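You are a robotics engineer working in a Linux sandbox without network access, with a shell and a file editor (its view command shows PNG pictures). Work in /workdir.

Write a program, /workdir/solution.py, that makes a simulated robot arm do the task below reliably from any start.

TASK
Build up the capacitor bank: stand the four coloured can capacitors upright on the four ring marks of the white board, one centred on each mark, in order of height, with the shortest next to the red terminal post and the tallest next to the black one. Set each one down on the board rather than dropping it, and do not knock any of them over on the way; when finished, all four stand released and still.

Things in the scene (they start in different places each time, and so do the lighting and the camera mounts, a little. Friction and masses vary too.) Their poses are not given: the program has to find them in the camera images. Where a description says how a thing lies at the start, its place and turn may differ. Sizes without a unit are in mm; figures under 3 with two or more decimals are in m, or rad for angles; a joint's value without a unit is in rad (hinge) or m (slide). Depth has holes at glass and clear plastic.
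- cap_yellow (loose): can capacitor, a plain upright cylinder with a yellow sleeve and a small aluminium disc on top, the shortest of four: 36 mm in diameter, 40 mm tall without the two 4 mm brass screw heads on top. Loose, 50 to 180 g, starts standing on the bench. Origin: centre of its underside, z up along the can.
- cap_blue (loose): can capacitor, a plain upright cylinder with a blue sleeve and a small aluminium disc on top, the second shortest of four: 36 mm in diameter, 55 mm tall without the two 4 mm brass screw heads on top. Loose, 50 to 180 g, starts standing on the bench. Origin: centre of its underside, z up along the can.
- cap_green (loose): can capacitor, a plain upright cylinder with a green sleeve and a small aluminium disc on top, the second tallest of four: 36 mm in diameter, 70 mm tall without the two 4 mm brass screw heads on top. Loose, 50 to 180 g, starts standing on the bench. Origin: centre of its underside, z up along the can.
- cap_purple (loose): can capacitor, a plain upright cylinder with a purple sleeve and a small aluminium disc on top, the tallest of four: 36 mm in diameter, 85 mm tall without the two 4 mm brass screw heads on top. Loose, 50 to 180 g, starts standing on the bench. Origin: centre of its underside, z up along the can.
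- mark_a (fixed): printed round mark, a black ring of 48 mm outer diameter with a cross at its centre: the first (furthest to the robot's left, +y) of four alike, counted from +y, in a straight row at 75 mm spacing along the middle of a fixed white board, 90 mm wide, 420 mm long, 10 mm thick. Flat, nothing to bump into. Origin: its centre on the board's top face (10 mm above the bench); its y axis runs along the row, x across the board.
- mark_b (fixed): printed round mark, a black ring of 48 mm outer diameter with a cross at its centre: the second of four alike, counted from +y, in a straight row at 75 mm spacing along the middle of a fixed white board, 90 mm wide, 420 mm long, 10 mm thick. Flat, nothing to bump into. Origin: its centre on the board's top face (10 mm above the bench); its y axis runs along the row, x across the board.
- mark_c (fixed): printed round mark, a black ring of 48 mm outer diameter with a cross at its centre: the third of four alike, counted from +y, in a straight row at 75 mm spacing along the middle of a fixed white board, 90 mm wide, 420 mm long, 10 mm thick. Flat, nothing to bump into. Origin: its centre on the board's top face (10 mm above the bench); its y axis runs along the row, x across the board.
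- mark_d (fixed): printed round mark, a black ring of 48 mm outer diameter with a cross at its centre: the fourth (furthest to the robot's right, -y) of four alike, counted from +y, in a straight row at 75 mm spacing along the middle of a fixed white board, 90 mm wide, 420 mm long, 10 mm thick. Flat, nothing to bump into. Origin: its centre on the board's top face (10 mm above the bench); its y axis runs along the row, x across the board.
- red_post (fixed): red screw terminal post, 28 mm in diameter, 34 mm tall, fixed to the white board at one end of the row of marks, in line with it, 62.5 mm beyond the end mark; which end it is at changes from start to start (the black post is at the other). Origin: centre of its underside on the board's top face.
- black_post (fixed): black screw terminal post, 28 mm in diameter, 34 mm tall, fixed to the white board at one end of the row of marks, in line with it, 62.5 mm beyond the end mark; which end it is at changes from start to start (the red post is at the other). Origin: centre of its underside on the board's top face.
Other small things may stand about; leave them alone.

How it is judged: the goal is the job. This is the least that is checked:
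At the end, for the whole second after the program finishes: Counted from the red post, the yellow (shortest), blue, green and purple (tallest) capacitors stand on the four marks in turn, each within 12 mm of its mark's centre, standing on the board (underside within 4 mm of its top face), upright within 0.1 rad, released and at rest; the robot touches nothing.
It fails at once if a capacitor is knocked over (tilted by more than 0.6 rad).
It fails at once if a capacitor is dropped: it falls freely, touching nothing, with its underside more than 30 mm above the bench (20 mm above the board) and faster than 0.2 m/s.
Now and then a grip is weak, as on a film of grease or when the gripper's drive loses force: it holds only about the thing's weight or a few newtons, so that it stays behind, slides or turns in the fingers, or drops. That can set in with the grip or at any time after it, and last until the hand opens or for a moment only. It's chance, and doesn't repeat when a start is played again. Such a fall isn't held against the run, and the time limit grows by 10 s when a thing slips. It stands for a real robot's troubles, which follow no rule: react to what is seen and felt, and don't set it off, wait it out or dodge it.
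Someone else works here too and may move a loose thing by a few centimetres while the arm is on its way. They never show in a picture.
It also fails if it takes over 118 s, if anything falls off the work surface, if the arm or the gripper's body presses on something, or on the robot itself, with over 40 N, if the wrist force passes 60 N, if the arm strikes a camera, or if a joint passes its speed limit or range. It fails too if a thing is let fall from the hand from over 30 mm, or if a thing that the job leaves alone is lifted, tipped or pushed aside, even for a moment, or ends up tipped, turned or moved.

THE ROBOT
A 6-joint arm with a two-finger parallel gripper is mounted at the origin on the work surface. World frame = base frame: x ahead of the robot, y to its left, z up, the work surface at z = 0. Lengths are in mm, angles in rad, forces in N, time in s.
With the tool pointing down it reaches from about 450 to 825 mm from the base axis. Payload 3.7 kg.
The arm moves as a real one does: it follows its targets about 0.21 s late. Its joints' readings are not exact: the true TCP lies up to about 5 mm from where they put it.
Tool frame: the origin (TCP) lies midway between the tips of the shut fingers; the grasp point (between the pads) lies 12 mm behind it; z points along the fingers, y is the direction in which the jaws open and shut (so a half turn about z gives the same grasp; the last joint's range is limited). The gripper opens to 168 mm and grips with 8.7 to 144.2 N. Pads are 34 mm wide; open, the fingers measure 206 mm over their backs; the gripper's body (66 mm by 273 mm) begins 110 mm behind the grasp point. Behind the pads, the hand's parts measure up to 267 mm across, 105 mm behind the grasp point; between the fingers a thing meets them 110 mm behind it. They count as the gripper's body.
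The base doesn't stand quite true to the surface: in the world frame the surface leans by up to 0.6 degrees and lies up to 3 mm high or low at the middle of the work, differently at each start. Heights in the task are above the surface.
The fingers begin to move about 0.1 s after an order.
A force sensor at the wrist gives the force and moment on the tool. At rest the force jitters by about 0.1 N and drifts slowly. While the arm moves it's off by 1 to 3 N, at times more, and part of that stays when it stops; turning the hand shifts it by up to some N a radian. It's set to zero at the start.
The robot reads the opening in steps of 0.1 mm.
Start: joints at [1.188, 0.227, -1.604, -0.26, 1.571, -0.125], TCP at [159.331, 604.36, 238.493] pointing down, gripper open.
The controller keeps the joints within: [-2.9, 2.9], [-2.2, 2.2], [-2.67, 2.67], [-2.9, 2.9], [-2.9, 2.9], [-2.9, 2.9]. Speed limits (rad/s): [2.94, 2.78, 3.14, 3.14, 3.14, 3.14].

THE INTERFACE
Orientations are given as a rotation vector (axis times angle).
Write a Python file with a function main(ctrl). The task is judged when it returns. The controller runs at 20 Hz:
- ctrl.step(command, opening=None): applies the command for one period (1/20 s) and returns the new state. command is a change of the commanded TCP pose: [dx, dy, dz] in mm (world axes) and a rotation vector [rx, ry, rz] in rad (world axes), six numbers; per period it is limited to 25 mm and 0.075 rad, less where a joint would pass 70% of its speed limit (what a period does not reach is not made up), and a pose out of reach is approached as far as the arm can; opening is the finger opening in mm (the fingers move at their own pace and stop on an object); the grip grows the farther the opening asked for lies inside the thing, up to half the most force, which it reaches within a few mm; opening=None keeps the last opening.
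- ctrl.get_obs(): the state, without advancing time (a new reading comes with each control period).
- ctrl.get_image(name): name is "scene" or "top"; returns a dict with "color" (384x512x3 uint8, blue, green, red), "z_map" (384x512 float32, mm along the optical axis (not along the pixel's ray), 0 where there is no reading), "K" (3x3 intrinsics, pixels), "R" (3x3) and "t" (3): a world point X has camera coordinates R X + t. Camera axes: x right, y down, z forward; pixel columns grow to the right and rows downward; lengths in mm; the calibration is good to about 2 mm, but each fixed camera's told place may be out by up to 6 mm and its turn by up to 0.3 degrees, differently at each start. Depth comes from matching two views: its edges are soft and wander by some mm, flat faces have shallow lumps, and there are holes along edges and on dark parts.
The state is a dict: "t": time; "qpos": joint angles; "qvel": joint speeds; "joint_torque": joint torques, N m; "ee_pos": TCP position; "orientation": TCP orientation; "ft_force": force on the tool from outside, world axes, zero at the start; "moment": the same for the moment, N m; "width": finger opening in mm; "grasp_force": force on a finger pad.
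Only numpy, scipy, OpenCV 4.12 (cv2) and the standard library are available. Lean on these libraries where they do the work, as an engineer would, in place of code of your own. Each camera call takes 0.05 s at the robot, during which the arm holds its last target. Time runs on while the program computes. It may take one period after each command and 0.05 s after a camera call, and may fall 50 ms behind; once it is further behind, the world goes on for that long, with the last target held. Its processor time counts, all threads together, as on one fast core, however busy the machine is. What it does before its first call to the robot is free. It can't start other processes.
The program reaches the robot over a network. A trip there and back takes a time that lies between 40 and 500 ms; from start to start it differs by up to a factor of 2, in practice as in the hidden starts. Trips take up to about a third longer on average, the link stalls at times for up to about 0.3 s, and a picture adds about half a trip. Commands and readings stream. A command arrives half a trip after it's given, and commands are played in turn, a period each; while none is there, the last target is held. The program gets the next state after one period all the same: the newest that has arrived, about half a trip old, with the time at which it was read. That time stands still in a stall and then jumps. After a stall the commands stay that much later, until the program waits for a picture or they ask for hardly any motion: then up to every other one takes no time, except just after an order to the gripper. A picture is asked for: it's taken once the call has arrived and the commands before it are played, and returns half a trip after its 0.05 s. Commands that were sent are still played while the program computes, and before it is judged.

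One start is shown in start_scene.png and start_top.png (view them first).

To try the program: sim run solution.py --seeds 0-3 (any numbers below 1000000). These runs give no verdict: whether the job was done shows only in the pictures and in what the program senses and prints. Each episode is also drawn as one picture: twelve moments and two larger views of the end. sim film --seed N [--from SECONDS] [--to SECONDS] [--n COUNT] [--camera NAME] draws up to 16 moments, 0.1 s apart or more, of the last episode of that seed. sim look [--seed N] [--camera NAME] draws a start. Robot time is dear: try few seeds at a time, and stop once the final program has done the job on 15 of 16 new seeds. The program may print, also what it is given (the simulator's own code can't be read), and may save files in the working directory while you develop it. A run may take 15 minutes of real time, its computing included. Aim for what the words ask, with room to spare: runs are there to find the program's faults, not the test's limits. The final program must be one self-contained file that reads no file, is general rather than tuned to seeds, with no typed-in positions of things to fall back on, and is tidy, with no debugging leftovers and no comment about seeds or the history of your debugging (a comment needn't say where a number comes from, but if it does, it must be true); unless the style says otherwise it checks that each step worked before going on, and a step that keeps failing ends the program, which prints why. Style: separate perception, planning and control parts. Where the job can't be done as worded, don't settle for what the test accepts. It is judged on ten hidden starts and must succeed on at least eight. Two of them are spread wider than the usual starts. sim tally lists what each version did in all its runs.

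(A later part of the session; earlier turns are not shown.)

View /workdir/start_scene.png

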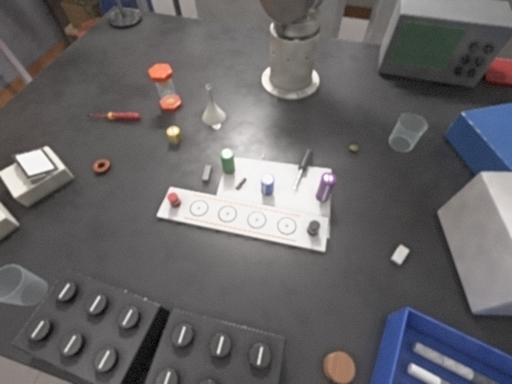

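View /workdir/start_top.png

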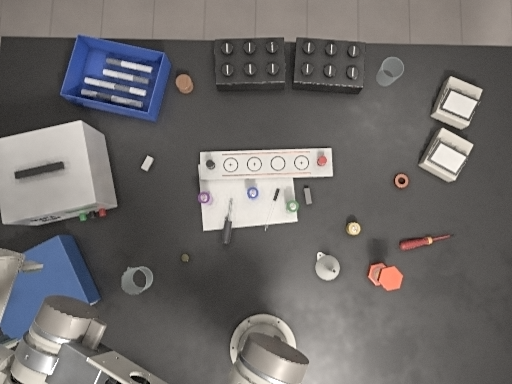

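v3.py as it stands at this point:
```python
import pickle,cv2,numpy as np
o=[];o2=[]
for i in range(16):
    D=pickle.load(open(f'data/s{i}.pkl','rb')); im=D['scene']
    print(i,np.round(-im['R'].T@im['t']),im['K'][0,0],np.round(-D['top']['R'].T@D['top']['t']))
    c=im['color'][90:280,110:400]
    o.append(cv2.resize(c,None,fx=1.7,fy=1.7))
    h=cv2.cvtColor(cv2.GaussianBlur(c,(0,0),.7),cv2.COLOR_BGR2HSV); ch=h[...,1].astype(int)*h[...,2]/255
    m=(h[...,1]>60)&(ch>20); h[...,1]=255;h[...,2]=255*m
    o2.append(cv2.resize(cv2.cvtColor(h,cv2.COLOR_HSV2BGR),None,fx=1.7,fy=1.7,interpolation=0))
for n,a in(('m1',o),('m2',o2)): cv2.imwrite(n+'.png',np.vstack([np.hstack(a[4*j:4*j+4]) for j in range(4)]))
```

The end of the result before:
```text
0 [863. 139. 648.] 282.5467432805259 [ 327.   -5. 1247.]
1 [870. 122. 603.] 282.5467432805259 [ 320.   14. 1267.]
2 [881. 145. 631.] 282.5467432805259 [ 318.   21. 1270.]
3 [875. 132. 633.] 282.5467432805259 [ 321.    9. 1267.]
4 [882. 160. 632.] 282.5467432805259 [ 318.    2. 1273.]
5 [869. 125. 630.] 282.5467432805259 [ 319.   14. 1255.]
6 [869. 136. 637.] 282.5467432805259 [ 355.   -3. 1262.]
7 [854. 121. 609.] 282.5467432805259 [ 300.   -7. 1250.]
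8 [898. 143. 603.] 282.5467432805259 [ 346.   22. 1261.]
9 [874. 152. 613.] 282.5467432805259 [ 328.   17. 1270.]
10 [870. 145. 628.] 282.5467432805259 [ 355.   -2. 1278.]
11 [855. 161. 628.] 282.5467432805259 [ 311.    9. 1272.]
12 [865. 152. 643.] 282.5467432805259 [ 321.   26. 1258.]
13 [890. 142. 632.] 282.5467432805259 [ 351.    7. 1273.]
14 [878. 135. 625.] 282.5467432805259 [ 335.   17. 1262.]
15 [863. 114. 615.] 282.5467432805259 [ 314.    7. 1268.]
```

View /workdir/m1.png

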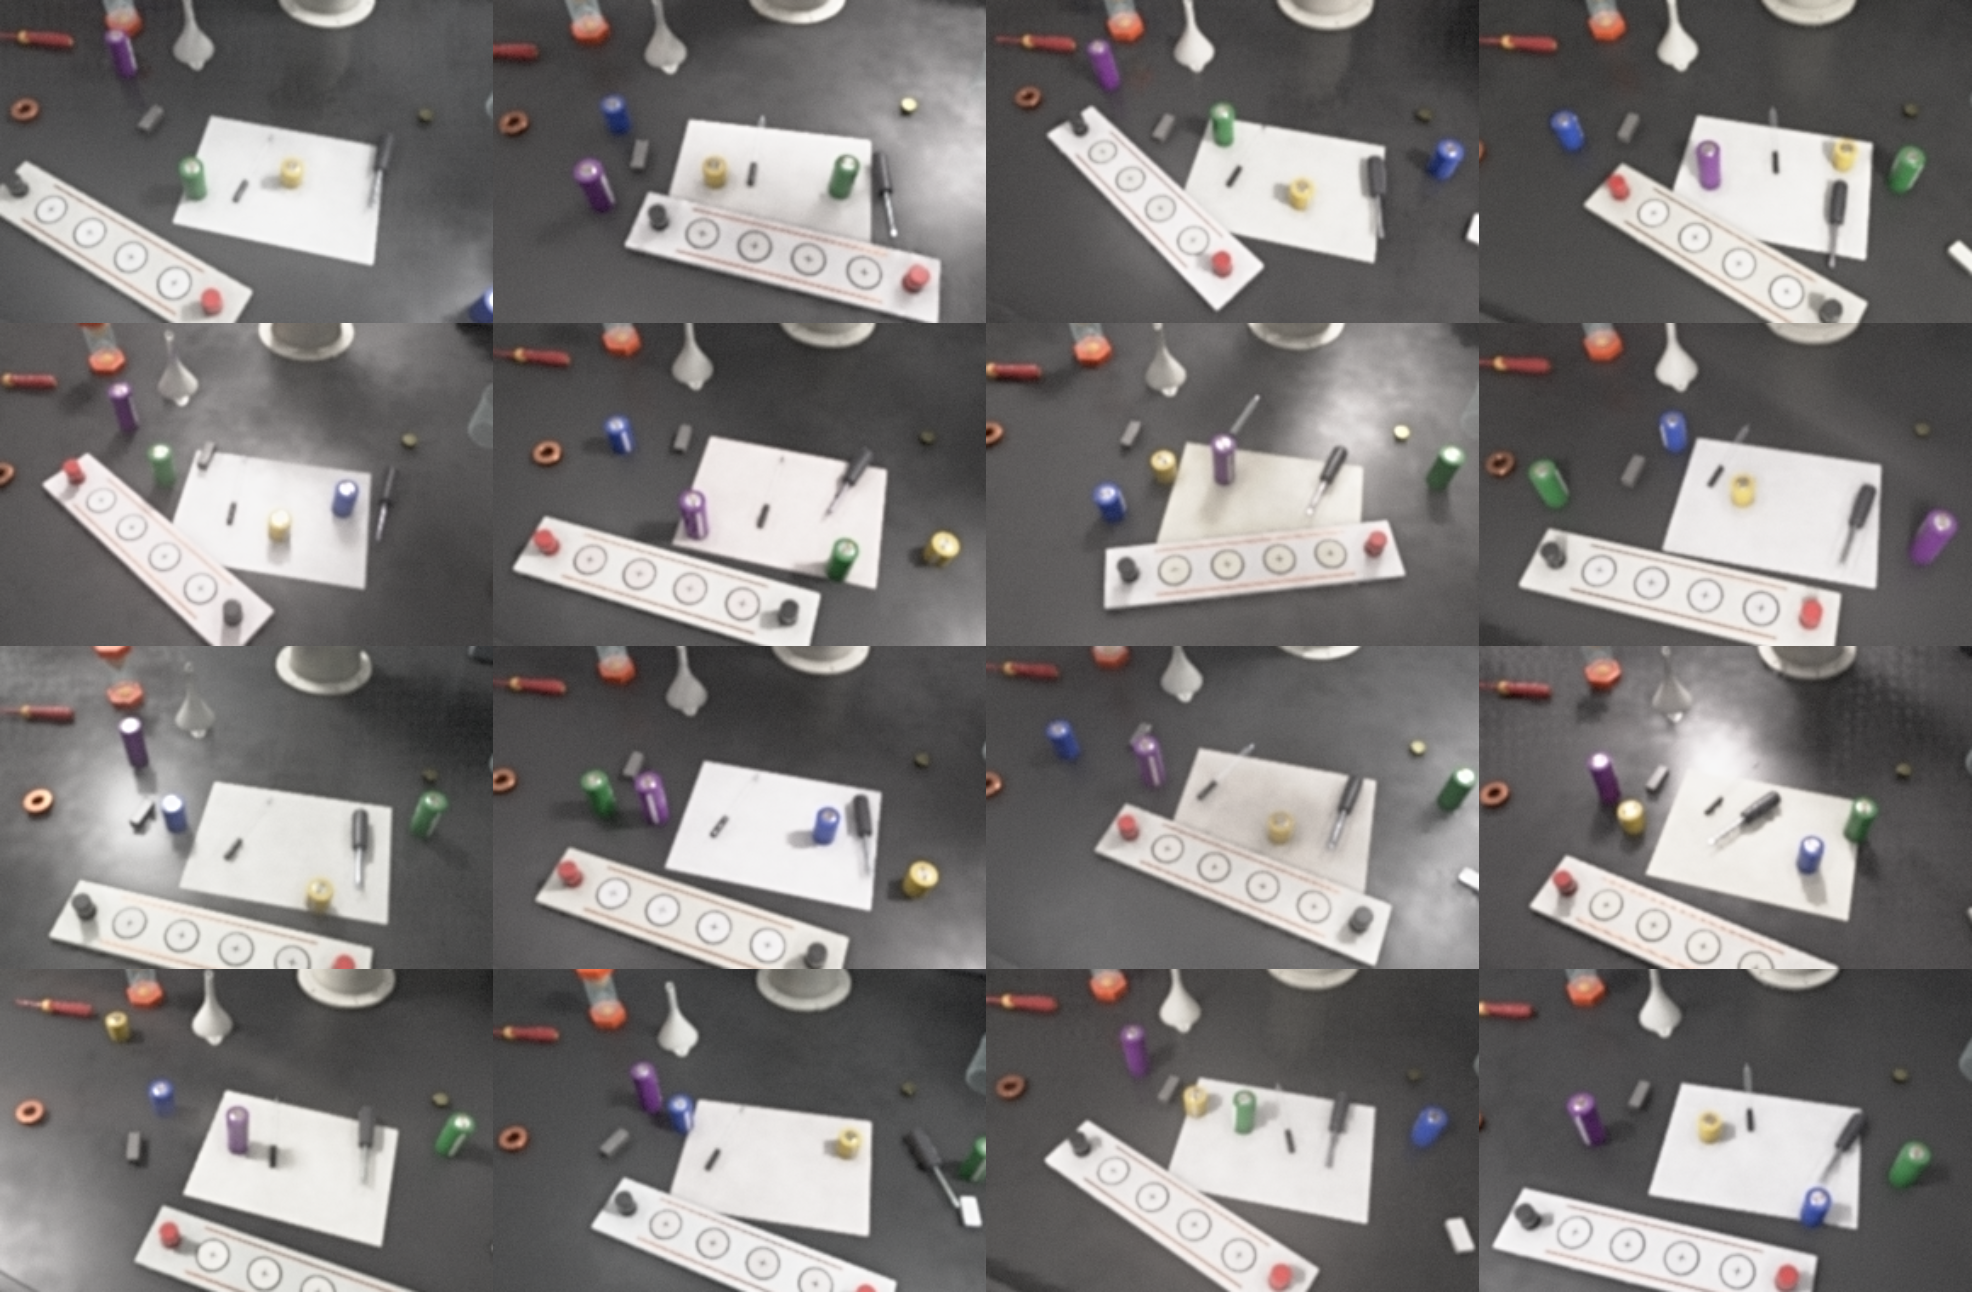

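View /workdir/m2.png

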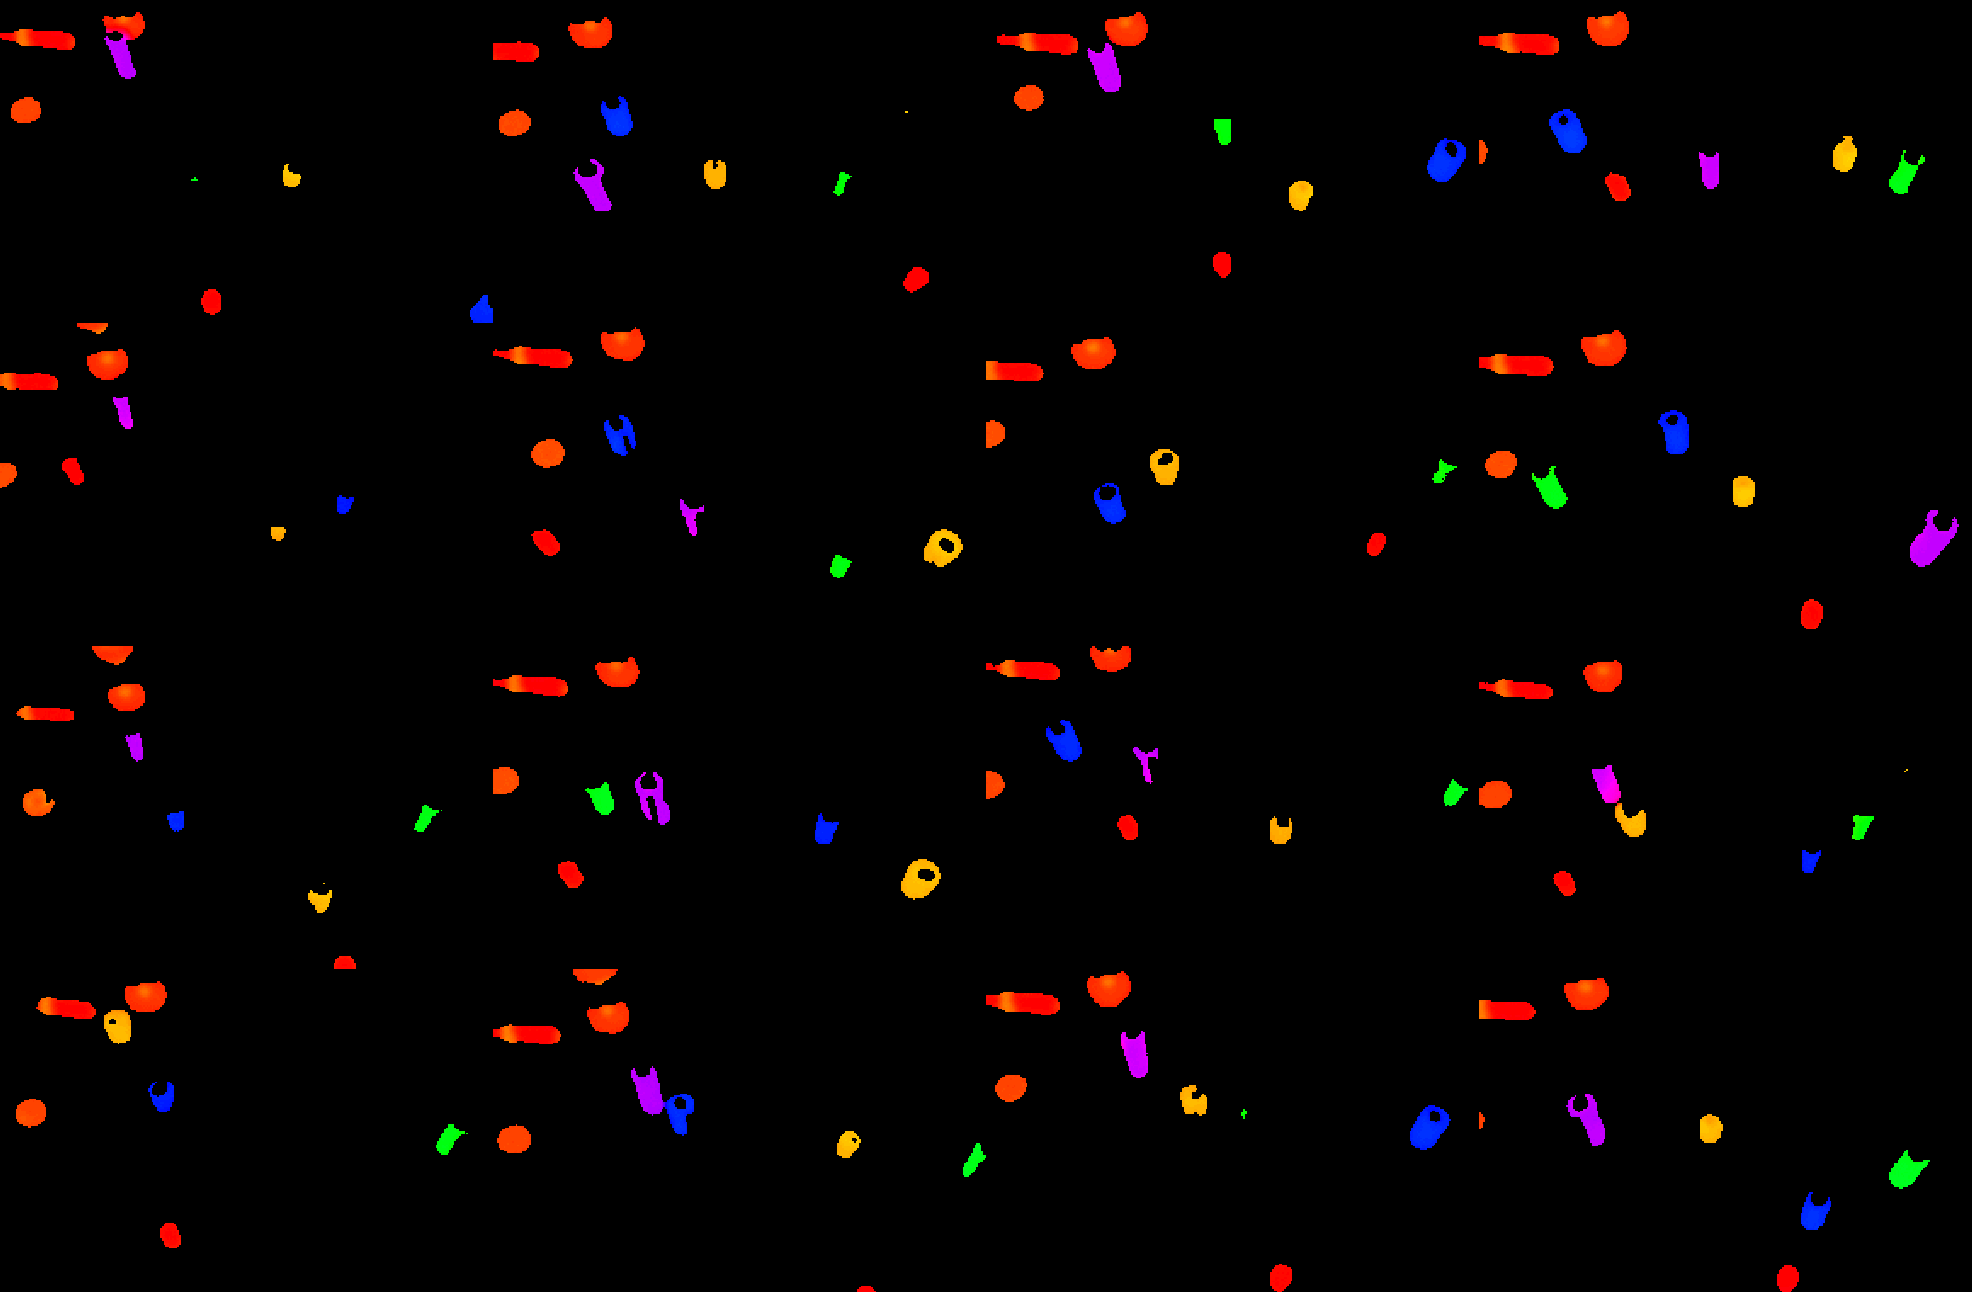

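```bash
cd /workdir; cat > p_perc.py <<'E'
"""Stand four can capacitors on the ring marks of the board, shortest next to the red post.

The file has four parts: perception, planning, control, and the job that ties them together.
Lengths are in mm.  Positions are in the bench frame: the scene camera's world frame, levelled
so that the bench is z = 0.  The top camera is aligned to it on the ring marks, and the arm by
looking at the gripper's body.
"""
from dataclasses import dataclass

import cv2
import numpy as np
from scipy import ndimage
from scipy.optimize import least_squares
from scipy.spatial.transform import Rotation

cv2.setNumThreads(1)

UP = np.array([0.0, 0.0, 1.0])

CAN_RADIUS = 18.0
SCREW_HEIGHT = 4.0
BOARD_TOP = 10.0
BOARD_HALF = np.array([210.0, 45.0])            # along and across the row
MARK_STATIONS = np.array([-112.5, -37.5, 37.5, 112.5])
RING_RADIUS = 23.0                              # middle of the printed line
POST_STATION, POST_RADIUS, POST_HEIGHT = 175.0, 14.0, 34.0

PAD_HALF_WIDTH = 17.0
FINGER_THICKNESS = 19.0
BODY_HALF = np.array([33.0, 136.5])             # along tool x and y
BODY_LOW, BODY_HIGH = 117.0, 253.0              # lowest and highest part, behind the TCP
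REACH = (400.0, 825.0)                          # TCP distances from the base axis to work at


@dataclass(frozen=True)
class Can:
    name: str
    height: float
    hue: tuple                                  # range in degrees


CANS = (Can("yellow", 40.0, (34, 66)), Can("blue", 55.0, (205, 248)),
        Can("green", 70.0, (95, 165)), Can("purple", 85.0, (262, 312)))


class JobError(Exception):
    """A step failed for good; the message says why."""


def unit(angle):
    """Horizontal unit vector at an angle from the x axis."""
    return np.array([np.cos(angle), np.sin(angle)])


def bearing(vector):
    return np.arctan2(vector[1], vector[0])


def distance(a, b):
    """Horizontal distance."""
    return float(np.hypot(a[0] - b[0], a[1] - b[1]))


@dataclass
class Frame:
    """Rigid transform x -> rot x + shift."""
    rot: np.ndarray
    shift: np.ndarray

    def __call__(self, points):
        return np.asarray(points) @ self.rot.T + self.shift

    def inverse(self):
        return Frame(self.rot.T, -self.rot.T @ self.shift)

    def after(self, other):
        return Frame(self.rot @ other.rot, self(other.shift))


IDENTITY = Frame(np.eye(3), np.zeros(3))


class Grid:
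    """Square cells over the part of the bench that the hand can cover."""
    LOW, HIGH = np.array([120.0, -640.0]), np.array([960.0, 640.0])

    def __init__(self, cell):
        self.cell = cell
        axes = [np.arange(low, high, cell) for low, high in zip(self.LOW, self.HIGH)]
        self.xy = np.stack(np.meshgrid(*axes, indexing="ij"), -1)
        self.shape = self.xy.shape[:2]

    def at_height(self, z):
        return np.dstack([self.xy, np.full(self.shape, float(z))])

    def index(self, xy):
        ij = np.rint((np.asarray(xy)[..., :2] - self.LOW) / self.cell).astype(int)
        return np.clip(ij[..., 0], 0, self.shape[0] - 1), np.clip(ij[..., 1], 0, self.shape[1] - 1)


# ---------------------------------------------------------------------------- perception

class View:
    """One colour and depth picture, with a point in the bench frame for each pixel."""

    def __init__(self, image, world_to_bench=IDENTITY):
        self.color, self.depth, self.K = image["color"], image["z_map"], np.asarray(image["K"])
        self.to_camera = Frame(np.asarray(image["R"]), np.asarray(image["t"])).after(
            world_to_bench.inverse())
        from_camera = self.to_camera.inverse()
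        self.eye = from_camera.shift
        v, u = np.indices(self.depth.shape)
        rays = np.dstack([(u - self.K[0, 2]) / self.K[0, 0], (v - self.K[1, 2]) / self.K[1, 1],
                          np.ones(u.shape)])
        self.points = from_camera((rays * self.depth[..., None]).reshape(-1, 3)).reshape(rays.shape)
        self.valid = self.depth > 0
        # Depth edges are soft: pixels on a steep step hang in mid-air between two surfaces.
        kernel = np.ones((3, 3), np.uint8)
        step = cv2.dilate(self.depth, kernel) - cv2.erode(
            np.where(self.valid, self.depth, np.float32(1e4)), kernel)
        self.solid = self.valid & (step < 9.0 * self.depth / self.K[0, 0])
        hsv = cv2.cvtColor(cv2.blur(self.color, (2, 2)).astype(np.float32), cv2.COLOR_BGR2HSV)
        self.hue = hsv[..., 0]
        self.vivid = (hsv[..., 1] > 0.16) & (hsv[..., 1] * hsv[..., 2] > 17)

    def project(self, points):
        pixels = self.to_camera(points) @ self.K.T
        return (pixels[..., :2] / pixels[..., 2:]).astype(np.float32)

    def sample(self, picture, points):
        """Values of a picture where a two-dimensional array of bench points appears in it."""
        return cv2.remap(picture, self.project(points), None, cv2.INTER_LINEAR)

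    def sleeve(self, can):
        """Mask of the pixels that have the colour of a can."""
        return self.valid & self.vivid & (self.hue > can.hue[0]) & (self.hue < can.hue[1])


def level_bench(view):
    """Transform that takes the bench, as this view sees it, to z = 0."""
    points = view.points[::3, ::3][view.solid[::3, ::3]]
    points = points[(points[:, 0] > 280) & (points[:, 0] < 800) & (abs(points[:, 1]) < 400)]
    centre = points.mean(0)
    design = np.column_stack([points[:, :2] - centre[:2], np.ones(len(points))])
    plane = np.array([0.0, 0.0, np.median(points[:, 2])])
    for band in (12.0, 7.0, 5.0, 4.0, 4.0):
        near = abs(points[:, 2] - design @ plane) < band
        plane = np.linalg.lstsq(design[near], points[near, 2], rcond=None)[0]
    rot = Rotation.align_vectors([UP], [[-plane[0], -plane[1], 1.0]])[0].as_matrix()
    return Frame(rot, np.append(centre[:2], 0.0) - rot @ np.append(centre[:2], plane[2]))


@dataclass
class Board:
    centre: np.ndarray
    angle: float                                # direction from the red post to the black one

    def station(self, along, across=0.0):
        return self.centre + along * unit(self.angle) + across * unit(self.angle + np.pi / 2)

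    def mark(self, can):
        return self.station(MARK_STATIONS[CANS.index(can)])

    def covers(self, xy, margin=0.0):
        local = (np.asarray(xy)[..., :2] - self.centre) @ np.column_stack(
            [unit(self.angle), unit(self.angle + np.pi / 2)])
        return (abs(local) < BOARD_HALF + margin).all(-1)

    def floor(self, xy):
        """Height of what a can at this place stands on."""
        return BOARD_TOP if self.covers(xy) else 0.0

    def frame(self):
        return Frame(Rotation.from_rotvec(self.angle * UP).as_matrix(), np.append(self.centre, 0.0))


def find_board(view):
    """The row of rings, matched in the picture rectified to the board's top face, or None."""
    grid = Grid(2.0)
    grey = cv2.cvtColor(view.color, cv2.COLOR_BGR2GRAY).astype(np.float32)
    flat = view.sample(grey, grid.at_height(BOARD_TOP))
    half = 15
    radius = grid.cell * np.hypot(*np.mgrid[-half:half + 1, -half:half + 1])
    ring = -np.exp(-0.5 * ((radius - RING_RADIUS) / 2.5) ** 2).astype(np.float32)
    match = np.pad(cv2.matchTemplate(flat, ring, cv2.TM_CCOEFF_NORMED), half)
    match[cv2.blur(flat, (21, 21)) < np.median(flat)] = 0.0
    peaks = np.argwhere((match == cv2.dilate(match, np.ones((15, 15), np.uint8))) & (match > 0.35))
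    spots = grid.xy[tuple(peaks.T)]

    def ring_scores(pose):
        rings = pose[:2] + MARK_STATIONS[:, None] * unit(pose[2])
        return ndimage.map_coordinates(match, ((rings - grid.LOW) / grid.cell).T, order=2,
                                       prefilter=False)

    spacing = MARK_STATIONS[1] - MARK_STATIONS[0]
    poses = [np.append(a - along * unit(bearing(b - a)), bearing(b - a))
             for a in spots for b in spots if abs(distance(a, b) - spacing) < 5
             for along in MARK_STATIONS[:3]]
    if not poses:
        return None
    pose = max(poses, key=lambda p: ring_scores(p).sum())
    pose = least_squares(lambda p: np.sqrt(1.01 - ring_scores(p)), pose, x_scale=[1, 1, 0.01],
                         max_nfev=30).x
    if np.sort(ring_scores(pose))[1] < 0.35:
        return None

    patch = np.moveaxis(np.mgrid[-8:9:2, -8:9:2, 0:1], 0, -1)[:, :, 0]
    redness = []
    for along in (-POST_STATION, POST_STATION):
        top = np.append(pose[:2] + along * unit(pose[2]), BOARD_TOP + POST_HEIGHT)
        blue, green, red = view.sample(view.color, top + patch).mean((0, 1))
        redness.append(red - (blue + green) / 2)
    if abs(redness[0] - redness[1]) < 15:
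        return None
    return Board(pose[:2], pose[2] + (0.0 if redness[0] > redness[1] else np.pi))


def cylinder_distance(points, centre, axis, height, radius=CAN_RADIUS):
    """Signed distance of points from the surface of a solid cylinder."""
    along = (points - centre) @ axis
    radial = np.linalg.norm(points - centre - along[:, None] * axis, axis=1) - radius
    axial = abs(along) - height / 2
    return np.minimum(np.maximum(radial, axial), 0) + np.hypot(np.maximum(radial, 0),
                                                               np.maximum(axial, 0))
E
cat > t1.py <<'E'
from p_perc import *
import pickle,time
np.set_printoptions(precision=1,suppress=True,linewidth=170)
def fit(view,xy,floor,h,r,mode):
    P=view.points[view.solid&(view.points[...,2]>floor+7)]
    for it in range(2):
        Q=P[(np.linalg.norm(P[:,:2]-xy,axis=1)<r+(12 if it==0 else 6))&(P[:,2]<floor+h+10)]
        if mode==0:
            xy=least_squares(lambda p:cylinder_distance(Q,np.append(p,floor+h/2),UP,h,r),xy,loss='cauchy',f_scale=1.5).x
        else:
            V=view.points[view.valid]; Q=V[(np.linalg.norm(V[:,:2]-xy,axis=1)<r+8)&(V[:,2]>floor+h-6)&(V[:,2]<floor+h+10)]
            xy=Q[:,:2].mean(0)
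    return xy
E_={}
for i in range(16):
    D=pickle.load(open(f'data/s{i}.pkl','rb')); t=time.time()
    F={n:level_bench(View(D[n])) for n in D}; B={n:find_board(View(D[n],F[n])) for n in D}
    t=time.time()-t
    print(i,round(t,2),B['scene'].centre,B['top'].centre-B['scene'].centre,round(np.degrees(B['scene'].angle),1),round(np.degrees(B['top'].angle),1),[F[n]([550,0,0])[2].round(1) for n in D],[np.degrees(F[n].rot[2,:2]) for n in D])
    F['top']=B['scene'].frame().after(B['top'].frame().inverse()).after(F['top'])
    V={n:View(D[n],F[n]) for n in D}; b=B['scene']
    for n in D:
      for mode in(0,1):
        for a in(-175,175): E_.setdefault((n,mode,'post',a),[]).append(fit(V[n],b.station(a),10,34,14,mode)-b.station(a))
    for c in CANS:
        v=V['scene'];P=v.points; m=v.sleeve(c)&(P[...,2]>10)&(P[...,2]<c.height+8)&(abs(P[...,1])<400)&(P[...,0]<720)&(P[...,0]>300)
        n,l,st,_=cv2.connectedComponentsWithStats(m.astype(np.uint8)); k=1+st[1:,4].argmax()
        xy=np.median(P[l==k],0)[:2]; r={(n,m):fit(V[n],xy,0,c.height,18,m) for n in D for m in(0,1)}
        print('   ',c.name,np.sort(st[1:,4])[::-1][:3],r['scene',0],round(np.hypot(*r['scene',0])),np.median(v.hue[l==k]).round())
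        for k in r: E_.setdefault((*k,'can',c.name),[]).append(r[k]-r['top',1])
for k in sorted(E_,key=str): e=np.array(E_[k]); print(k,e.mean(0),e.std(0),abs(e).max(0))
E
python3 t1.py
```

```text
0 0.11 [ 654.8 -142.3] [10.6  1.8] -100.7 -100.7 [np.float64(2.4), np.float64(-7.8)] [array([ 0. , -0.4]), array([ 0.3, -0.5])]
    yellow [172] [457.5  66.6] 462 45.0
    blue [236 132 110] [571.6 370.9] 681 231.0
    green [130   6] [526.5 -64.1] 530 124.0
    purple [241] [ 331.5 -290.3] 441 285.0
1 0.08 [583.5 100.5] [-5.9  9.4] 270.4 -89.6 [np.float64(3.4), np.float64(1.9)] [array([ 0.6, -0.3]), array([ 0.5, -0.1])]
    yellow [203] [488.  -24.3] 489 41.0
    blue [232 141 104] [ 425.8 -204. ] 472 230.0
    green [156] [454.8 160.6] 482 120.0
    purple [350] [ 569.4 -171.9] 595 287.0
2 0.06 [ 566.5 -129.2] [ 9.8 -1.7] -115.4 244.7 [np.float64(-4.4), np.float64(5.4)] [array([-0.3, -0.4]), array([-0.1, -0.7])]
    yellow [198] [490.2  98.3] 500 44.0
    blue [272 114  92] [361.  288.8] 462 230.0
    green [207] [419.7 -57.4] 424 120.0
    purple [285] [ 366.4 -307.5] 478 288.0
3 0.06 [614.3  18.7] [ 1.2 -4.4] 76.1 76.0 [np.float64(-4.0), np.float64(5.4)] [array([-0.5,  0. ]), array([-0.6, -0. ])]
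    yellow [221] [400.3 156. ] 430 45.0
    blue [275 118  86] [ 498.7 -278.8] 571 229.0
    green [313] [409.3 248.7] 479 120.0
    purple [228] [499.6 -34.2] 501 289.0
4 0.06 [ 578.4 -100.7] [-2.7 -1.1] 65.2 64.8 [np.float64(-3.8), np.float64(-6.2)] [array([0.4, 0.1]), array([0.5, 0.1])]
    yellow [73] [497.   79.3] 503 41.0
    blue [123 119 119] [427.4 163.6] 458 236.0
    green [123] [ 455.  -125.9] 472 113.0
    purple [195] [ 359.6 -235. ] 430 292.0
5 0.06 [653.5 -58.7] [-1.4  1.2] 93.6 93.2 [np.float64(3.1), np.float64(1.3)] [array([-0. , -0.5]), array([ 0.2, -0.4])]
    yellow [260] [475.9 289. ] 557 45.0
    blue [211 120 100] [ 452.4 -233.7] 509 232.0
    green [166] [548.1 162.6] 572 120.0
    purple [227] [559.3 -52.6] 562 292.0
6 0.05 [572.6  72. ] [-6.2 -3.7] -66.2 293.7 [np.float64(-8.2), np.float64(-5.9)] [array([0.5, 0.2]), array([ 0.4, -0.1])]
    yellow [199] [ 458.9 -107.6] 471 42.0
    blue [232 121  98] [ 551.2 -157.7] 573 231.0
    green [148] [345.1 313.2] 466 117.0
    purple [85] [435.9 -16.7] 436 305.0
7 0.06 [639.7 -28.3] [ 5.3 -1.9] 274.3 -85.4 [np.float64(4.2), np.float64(0.5)] [array([-0.5, -0.4]), array([-0. , -0.5])]
    yellow [212] [466.3   7. ] 466 44.0
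    blue [225 179  89] [ 397.5 -129.7] 418 231.0
    green [303] [ 554.1 -264.5] 614 123.0
    purple [430   1] [479.6 274.4] 553 287.0
8 0.06 [664.4  -2.7] [-2.8 -1.3] -86.2 273.7 [np.float64(-2.8), np.float64(4.2)] [array([0.3, 0.1]), array([0.1, 0.3])]
    yellow [209   5] [555.3 119.4] 568 45.0
    blue [146 132 121] [720.5 374.8] 812 226.0
    green [245] [379.  246.1] 452 123.0
    purple [149] [ 406.4 -226.9] 465 285.0
9 0.06 [653.7  -6.2] [11.1 -0.7] 90.7 90.4 [np.float64(3.0), np.float64(0.9)] [array([0.3, 0.2]), array([ 0.3, -0. ])]
    yellow [250] [494.5 275.7] 566 44.0
    blue [200 125 113] [455.5 132.2] 474 233.0
    green [251   1] [ 523.1 -209.2] 563 124.0
    purple [300   5   4] [ 509.4 -124.2] 524 288.0
10 0.05 [590.2  49.2] [-1.1 -4. ] 86.5 86.4 [np.float64(-3.2), np.float64(-0.7)] [array([ 0.4, -0.4]), array([ 0.3, -0.3])]
    yellow [215] [499.5  81.4] 506 39.0
    blue [246 108  73] [ 465.  -303.8] 555 232.0
    green [164] [350.4 317.1] 473 125.0
    purple [250   1   1] [ 469.  -141.7] 490 292.0
11 0.06 [661.4   8.6] [-3.9  2.1] 87.7 87.6 [np.float64(1.2), np.float64(1.8)] [array([-0. ,  0.2]), array([-0. ,  0.2])]
    yellow [187] [ 517.8 -133.8] 535 43.0
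    blue [157 143 136] [714.6 372. ] 806 226.0
    green [189   1   1] [408.2 191.1] 451 116.0
    purple [243] [ 500.3 -175.1] 530 295.0
12 0.06 [659.9 121.1] [1.9 3.1] 92.9 92.8 [np.float64(3.0), np.float64(3.6)] [array([-0.6,  0.1]), array([-0.6,  0.4])]
    yellow [157] [ 336.2 -347.4] 483 43.0
    blue [190 114 101] [ 459.6 -178.9] 493 234.0
    green [219] [350.  275.3] 445 122.0
    purple [115] [478.6 -34.2] 480 293.0
13 0.06 [636.3  52. ] [6.7 1.8] 263.6 -96.3 [np.float64(-6.3), np.float64(-1.9)] [array([ 0.1, -0.2]), array([ 0.2, -0.1])]
    yellow [192] [415.2 168.2] 448 45.0
    blue [194 120 108] [ 440.5 -106.3] 453 230.0
    green [232] [404.1 359.1] 541 126.0
    purple [319   2] [ 413.5 -173. ] 448 284.0
14 0.06 [631.  -38.8] [-0.6  1.7] -105.9 254.2 [np.float64(-1.8), np.float64(-0.1)] [array([-0.3,  0.3]), array([-0.3, -0. ])]
    yellow [172] [446.3 -80.7] 454 42.0
    blue [283 159  91] [377.4 278.1] 469 230.0
    green [122] [450.7   4.6] 451 116.0
    purple [309] [ 398.  -200.1] 445 290.0
15 0.06 [670.4 -34.1] [1.9 4.7] -86.9 273.4 [np.float64(-0.4), np.float64(6.8)] [array([ 0. , -0.6]), array([-0.1, -0.7])]
    yellow [194] [463.3 -23.6] 464 43.0
    blue [214 177  92] [552.1 155.5] 574 231.0
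    green [288   2] [453.6 269.7] 528 126.0
    purple [319   1   1] [ 520.7 -192.3] 555 285.0
('scene', 0, 'can', 'blue') [-0.1 -0.1] [3.9 5.5] [ 9.1 12.4]
('scene', 0, 'can', 'green') [0.2 0.5] [1.4 3.1] [3.3 6.2]
('scene', 0, 'can', 'purple') [2.  1.1] [8.1 7.4] [24.9 22.5]
('scene', 0, 'can', 'yellow') [-0.7 -0.9] [2.2 3.1] [4.6 7.5]
('scene', 0, 'post', -175) [-2.2 -0.9] [0.7 1.2] [3.6 2.9]
('scene', 0, 'post', 175) [-1.3 -1.7] [1.  1.9] [2.6 4.4]
('scene', 1, 'can', 'blue') [2.9 0.4] [2.9 2.9] [8.2 6.8]
('scene', 1, 'can', 'green') [4.4 1.1] [1.  2.6] [6.3 4.4]
('scene', 1, 'can', 'purple') [3.4 1.7] [1.7 1.1] [6.3 3.9]
('scene', 1, 'can', 'yellow') [3.2 0.6] [2.  1.5] [8.6 4.8]
('scene', 1, 'post', -175) [1.3 0.7] [0.8 1.2] [2.5 3.1]
('scene', 1, 'post', 175) [1.6 0.4] [0.7 1.4] [3.2 2.5]
('top', 0, 'can', 'blue') [4.1 0.2] [3.  4.2] [8.9 9.1]
('top', 0, 'can', 'green') [4.7 1.5] [2.2 2.4] [8.8 6. ]
('top', 0, 'can', 'purple') [ 3.9 -1.3] [2.4 3.6] [8.2 7.2]
('top', 0, 'can', 'yellow') [2.4 0.5] [1.6 2.2] [5.7 4.5]
('top', 0, 'post', -175) [4.2 0.6] [2. 3.] [7.7 6. ]
('top', 0, 'post', 175) [ 4.  -0.5] [2.  2.3] [8.2 5.4]
('top', 1, 'can', 'blue') [0. 0.] [0. 0.] [0. 0.]
('top', 1, 'can', 'green') [0. 0.] [0. 0.] [0. 0.]
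('top', 1, 'can', 'purple') [0. 0.] [0. 0.] [0. 0.]
('top', 1, 'can', 'yellow') [0. 0.] [0. 0.] [0. 0.]
('top', 1, 'post', -175) [0.4 0.8] [1.7 2.1] [3.9 4.7]
('top', 1, 'post', 175) [ 0.3 -0.2] [2.2 1.8] [4.5 3.7]
```

```bash
cd /workdir; cat >> t1.py <<'E'
def crop(v,xy,h,extra=None,floor=0):
    c=v.project(np.append(xy,floor+h/2)); x0,y0=(c-20).astype(int); S=6
    I=cv2.resize(v.color[y0:y0+40,x0:x0+40],None,fx=S,fy=S,interpolation=cv2.INTER_CUBIC)
    H=cv2.applyColorMap(np.clip((v.points[y0:y0+40,x0:x0+40,2]+5)*255/(h+15),0,255).astype(np.uint8),cv2.COLORMAP_TURBO); H[~v.solid[y0:y0+40,x0:x0+40]]//=3
    H=cv2.resize(H,None,fx=S,fy=S,interpolation=0)
    a=np.linspace(0,6.283,24)
    for z in(floor,floor+h):
        p=v.project(np.column_stack([xy[0]+18*np.cos(a),xy[1]+18*np.sin(a),z+0*a]))
        for J in(I,H):cv2.polylines(J,[((p-[x0,y0]+.5)*S).astype(np.int32)],True,(0,0,255),1)
    return I,H
rows=[]
for i in (0,1,2,4,6,13):
    D=pickle.load(open(f'data/s{i}.pkl','rb'))
    F={n:level_bench(View(D[n])) for n in D}; B={n:find_board(View(D[n],F[n])) for n in D}
    F['top']=B['scene'].frame().after(B['top'].frame().inverse()).after(F['top'])
    V={n:View(D[n],F[n]) for n in D}; row=[]
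    for c in CANS:
        v=V['scene'];P=v.points; m=v.sleeve(c)&(P[...,2]>10)&(P[...,2]<c.height+8)&(abs(P[...,1])<400)&(P[...,0]<720)&(P[...,0]>300)
        n,l,st,_=cv2.connectedComponentsWithStats(m.astype(np.uint8)); k=1+st[1:,4].argmax()
        xy=fit(v,np.median(P[l==k],0)[:2],0,c.height,18,0)
        row+=[*crop(v,xy,c.height),crop(V['top'],xy,c.height)[0]]
    rows.append(np.hstack(row[3:]))
cv2.imwrite('m1.png',np.vstack(rows))
E
python3 t1.py >/dev/null
```

View /workdir/m1.png

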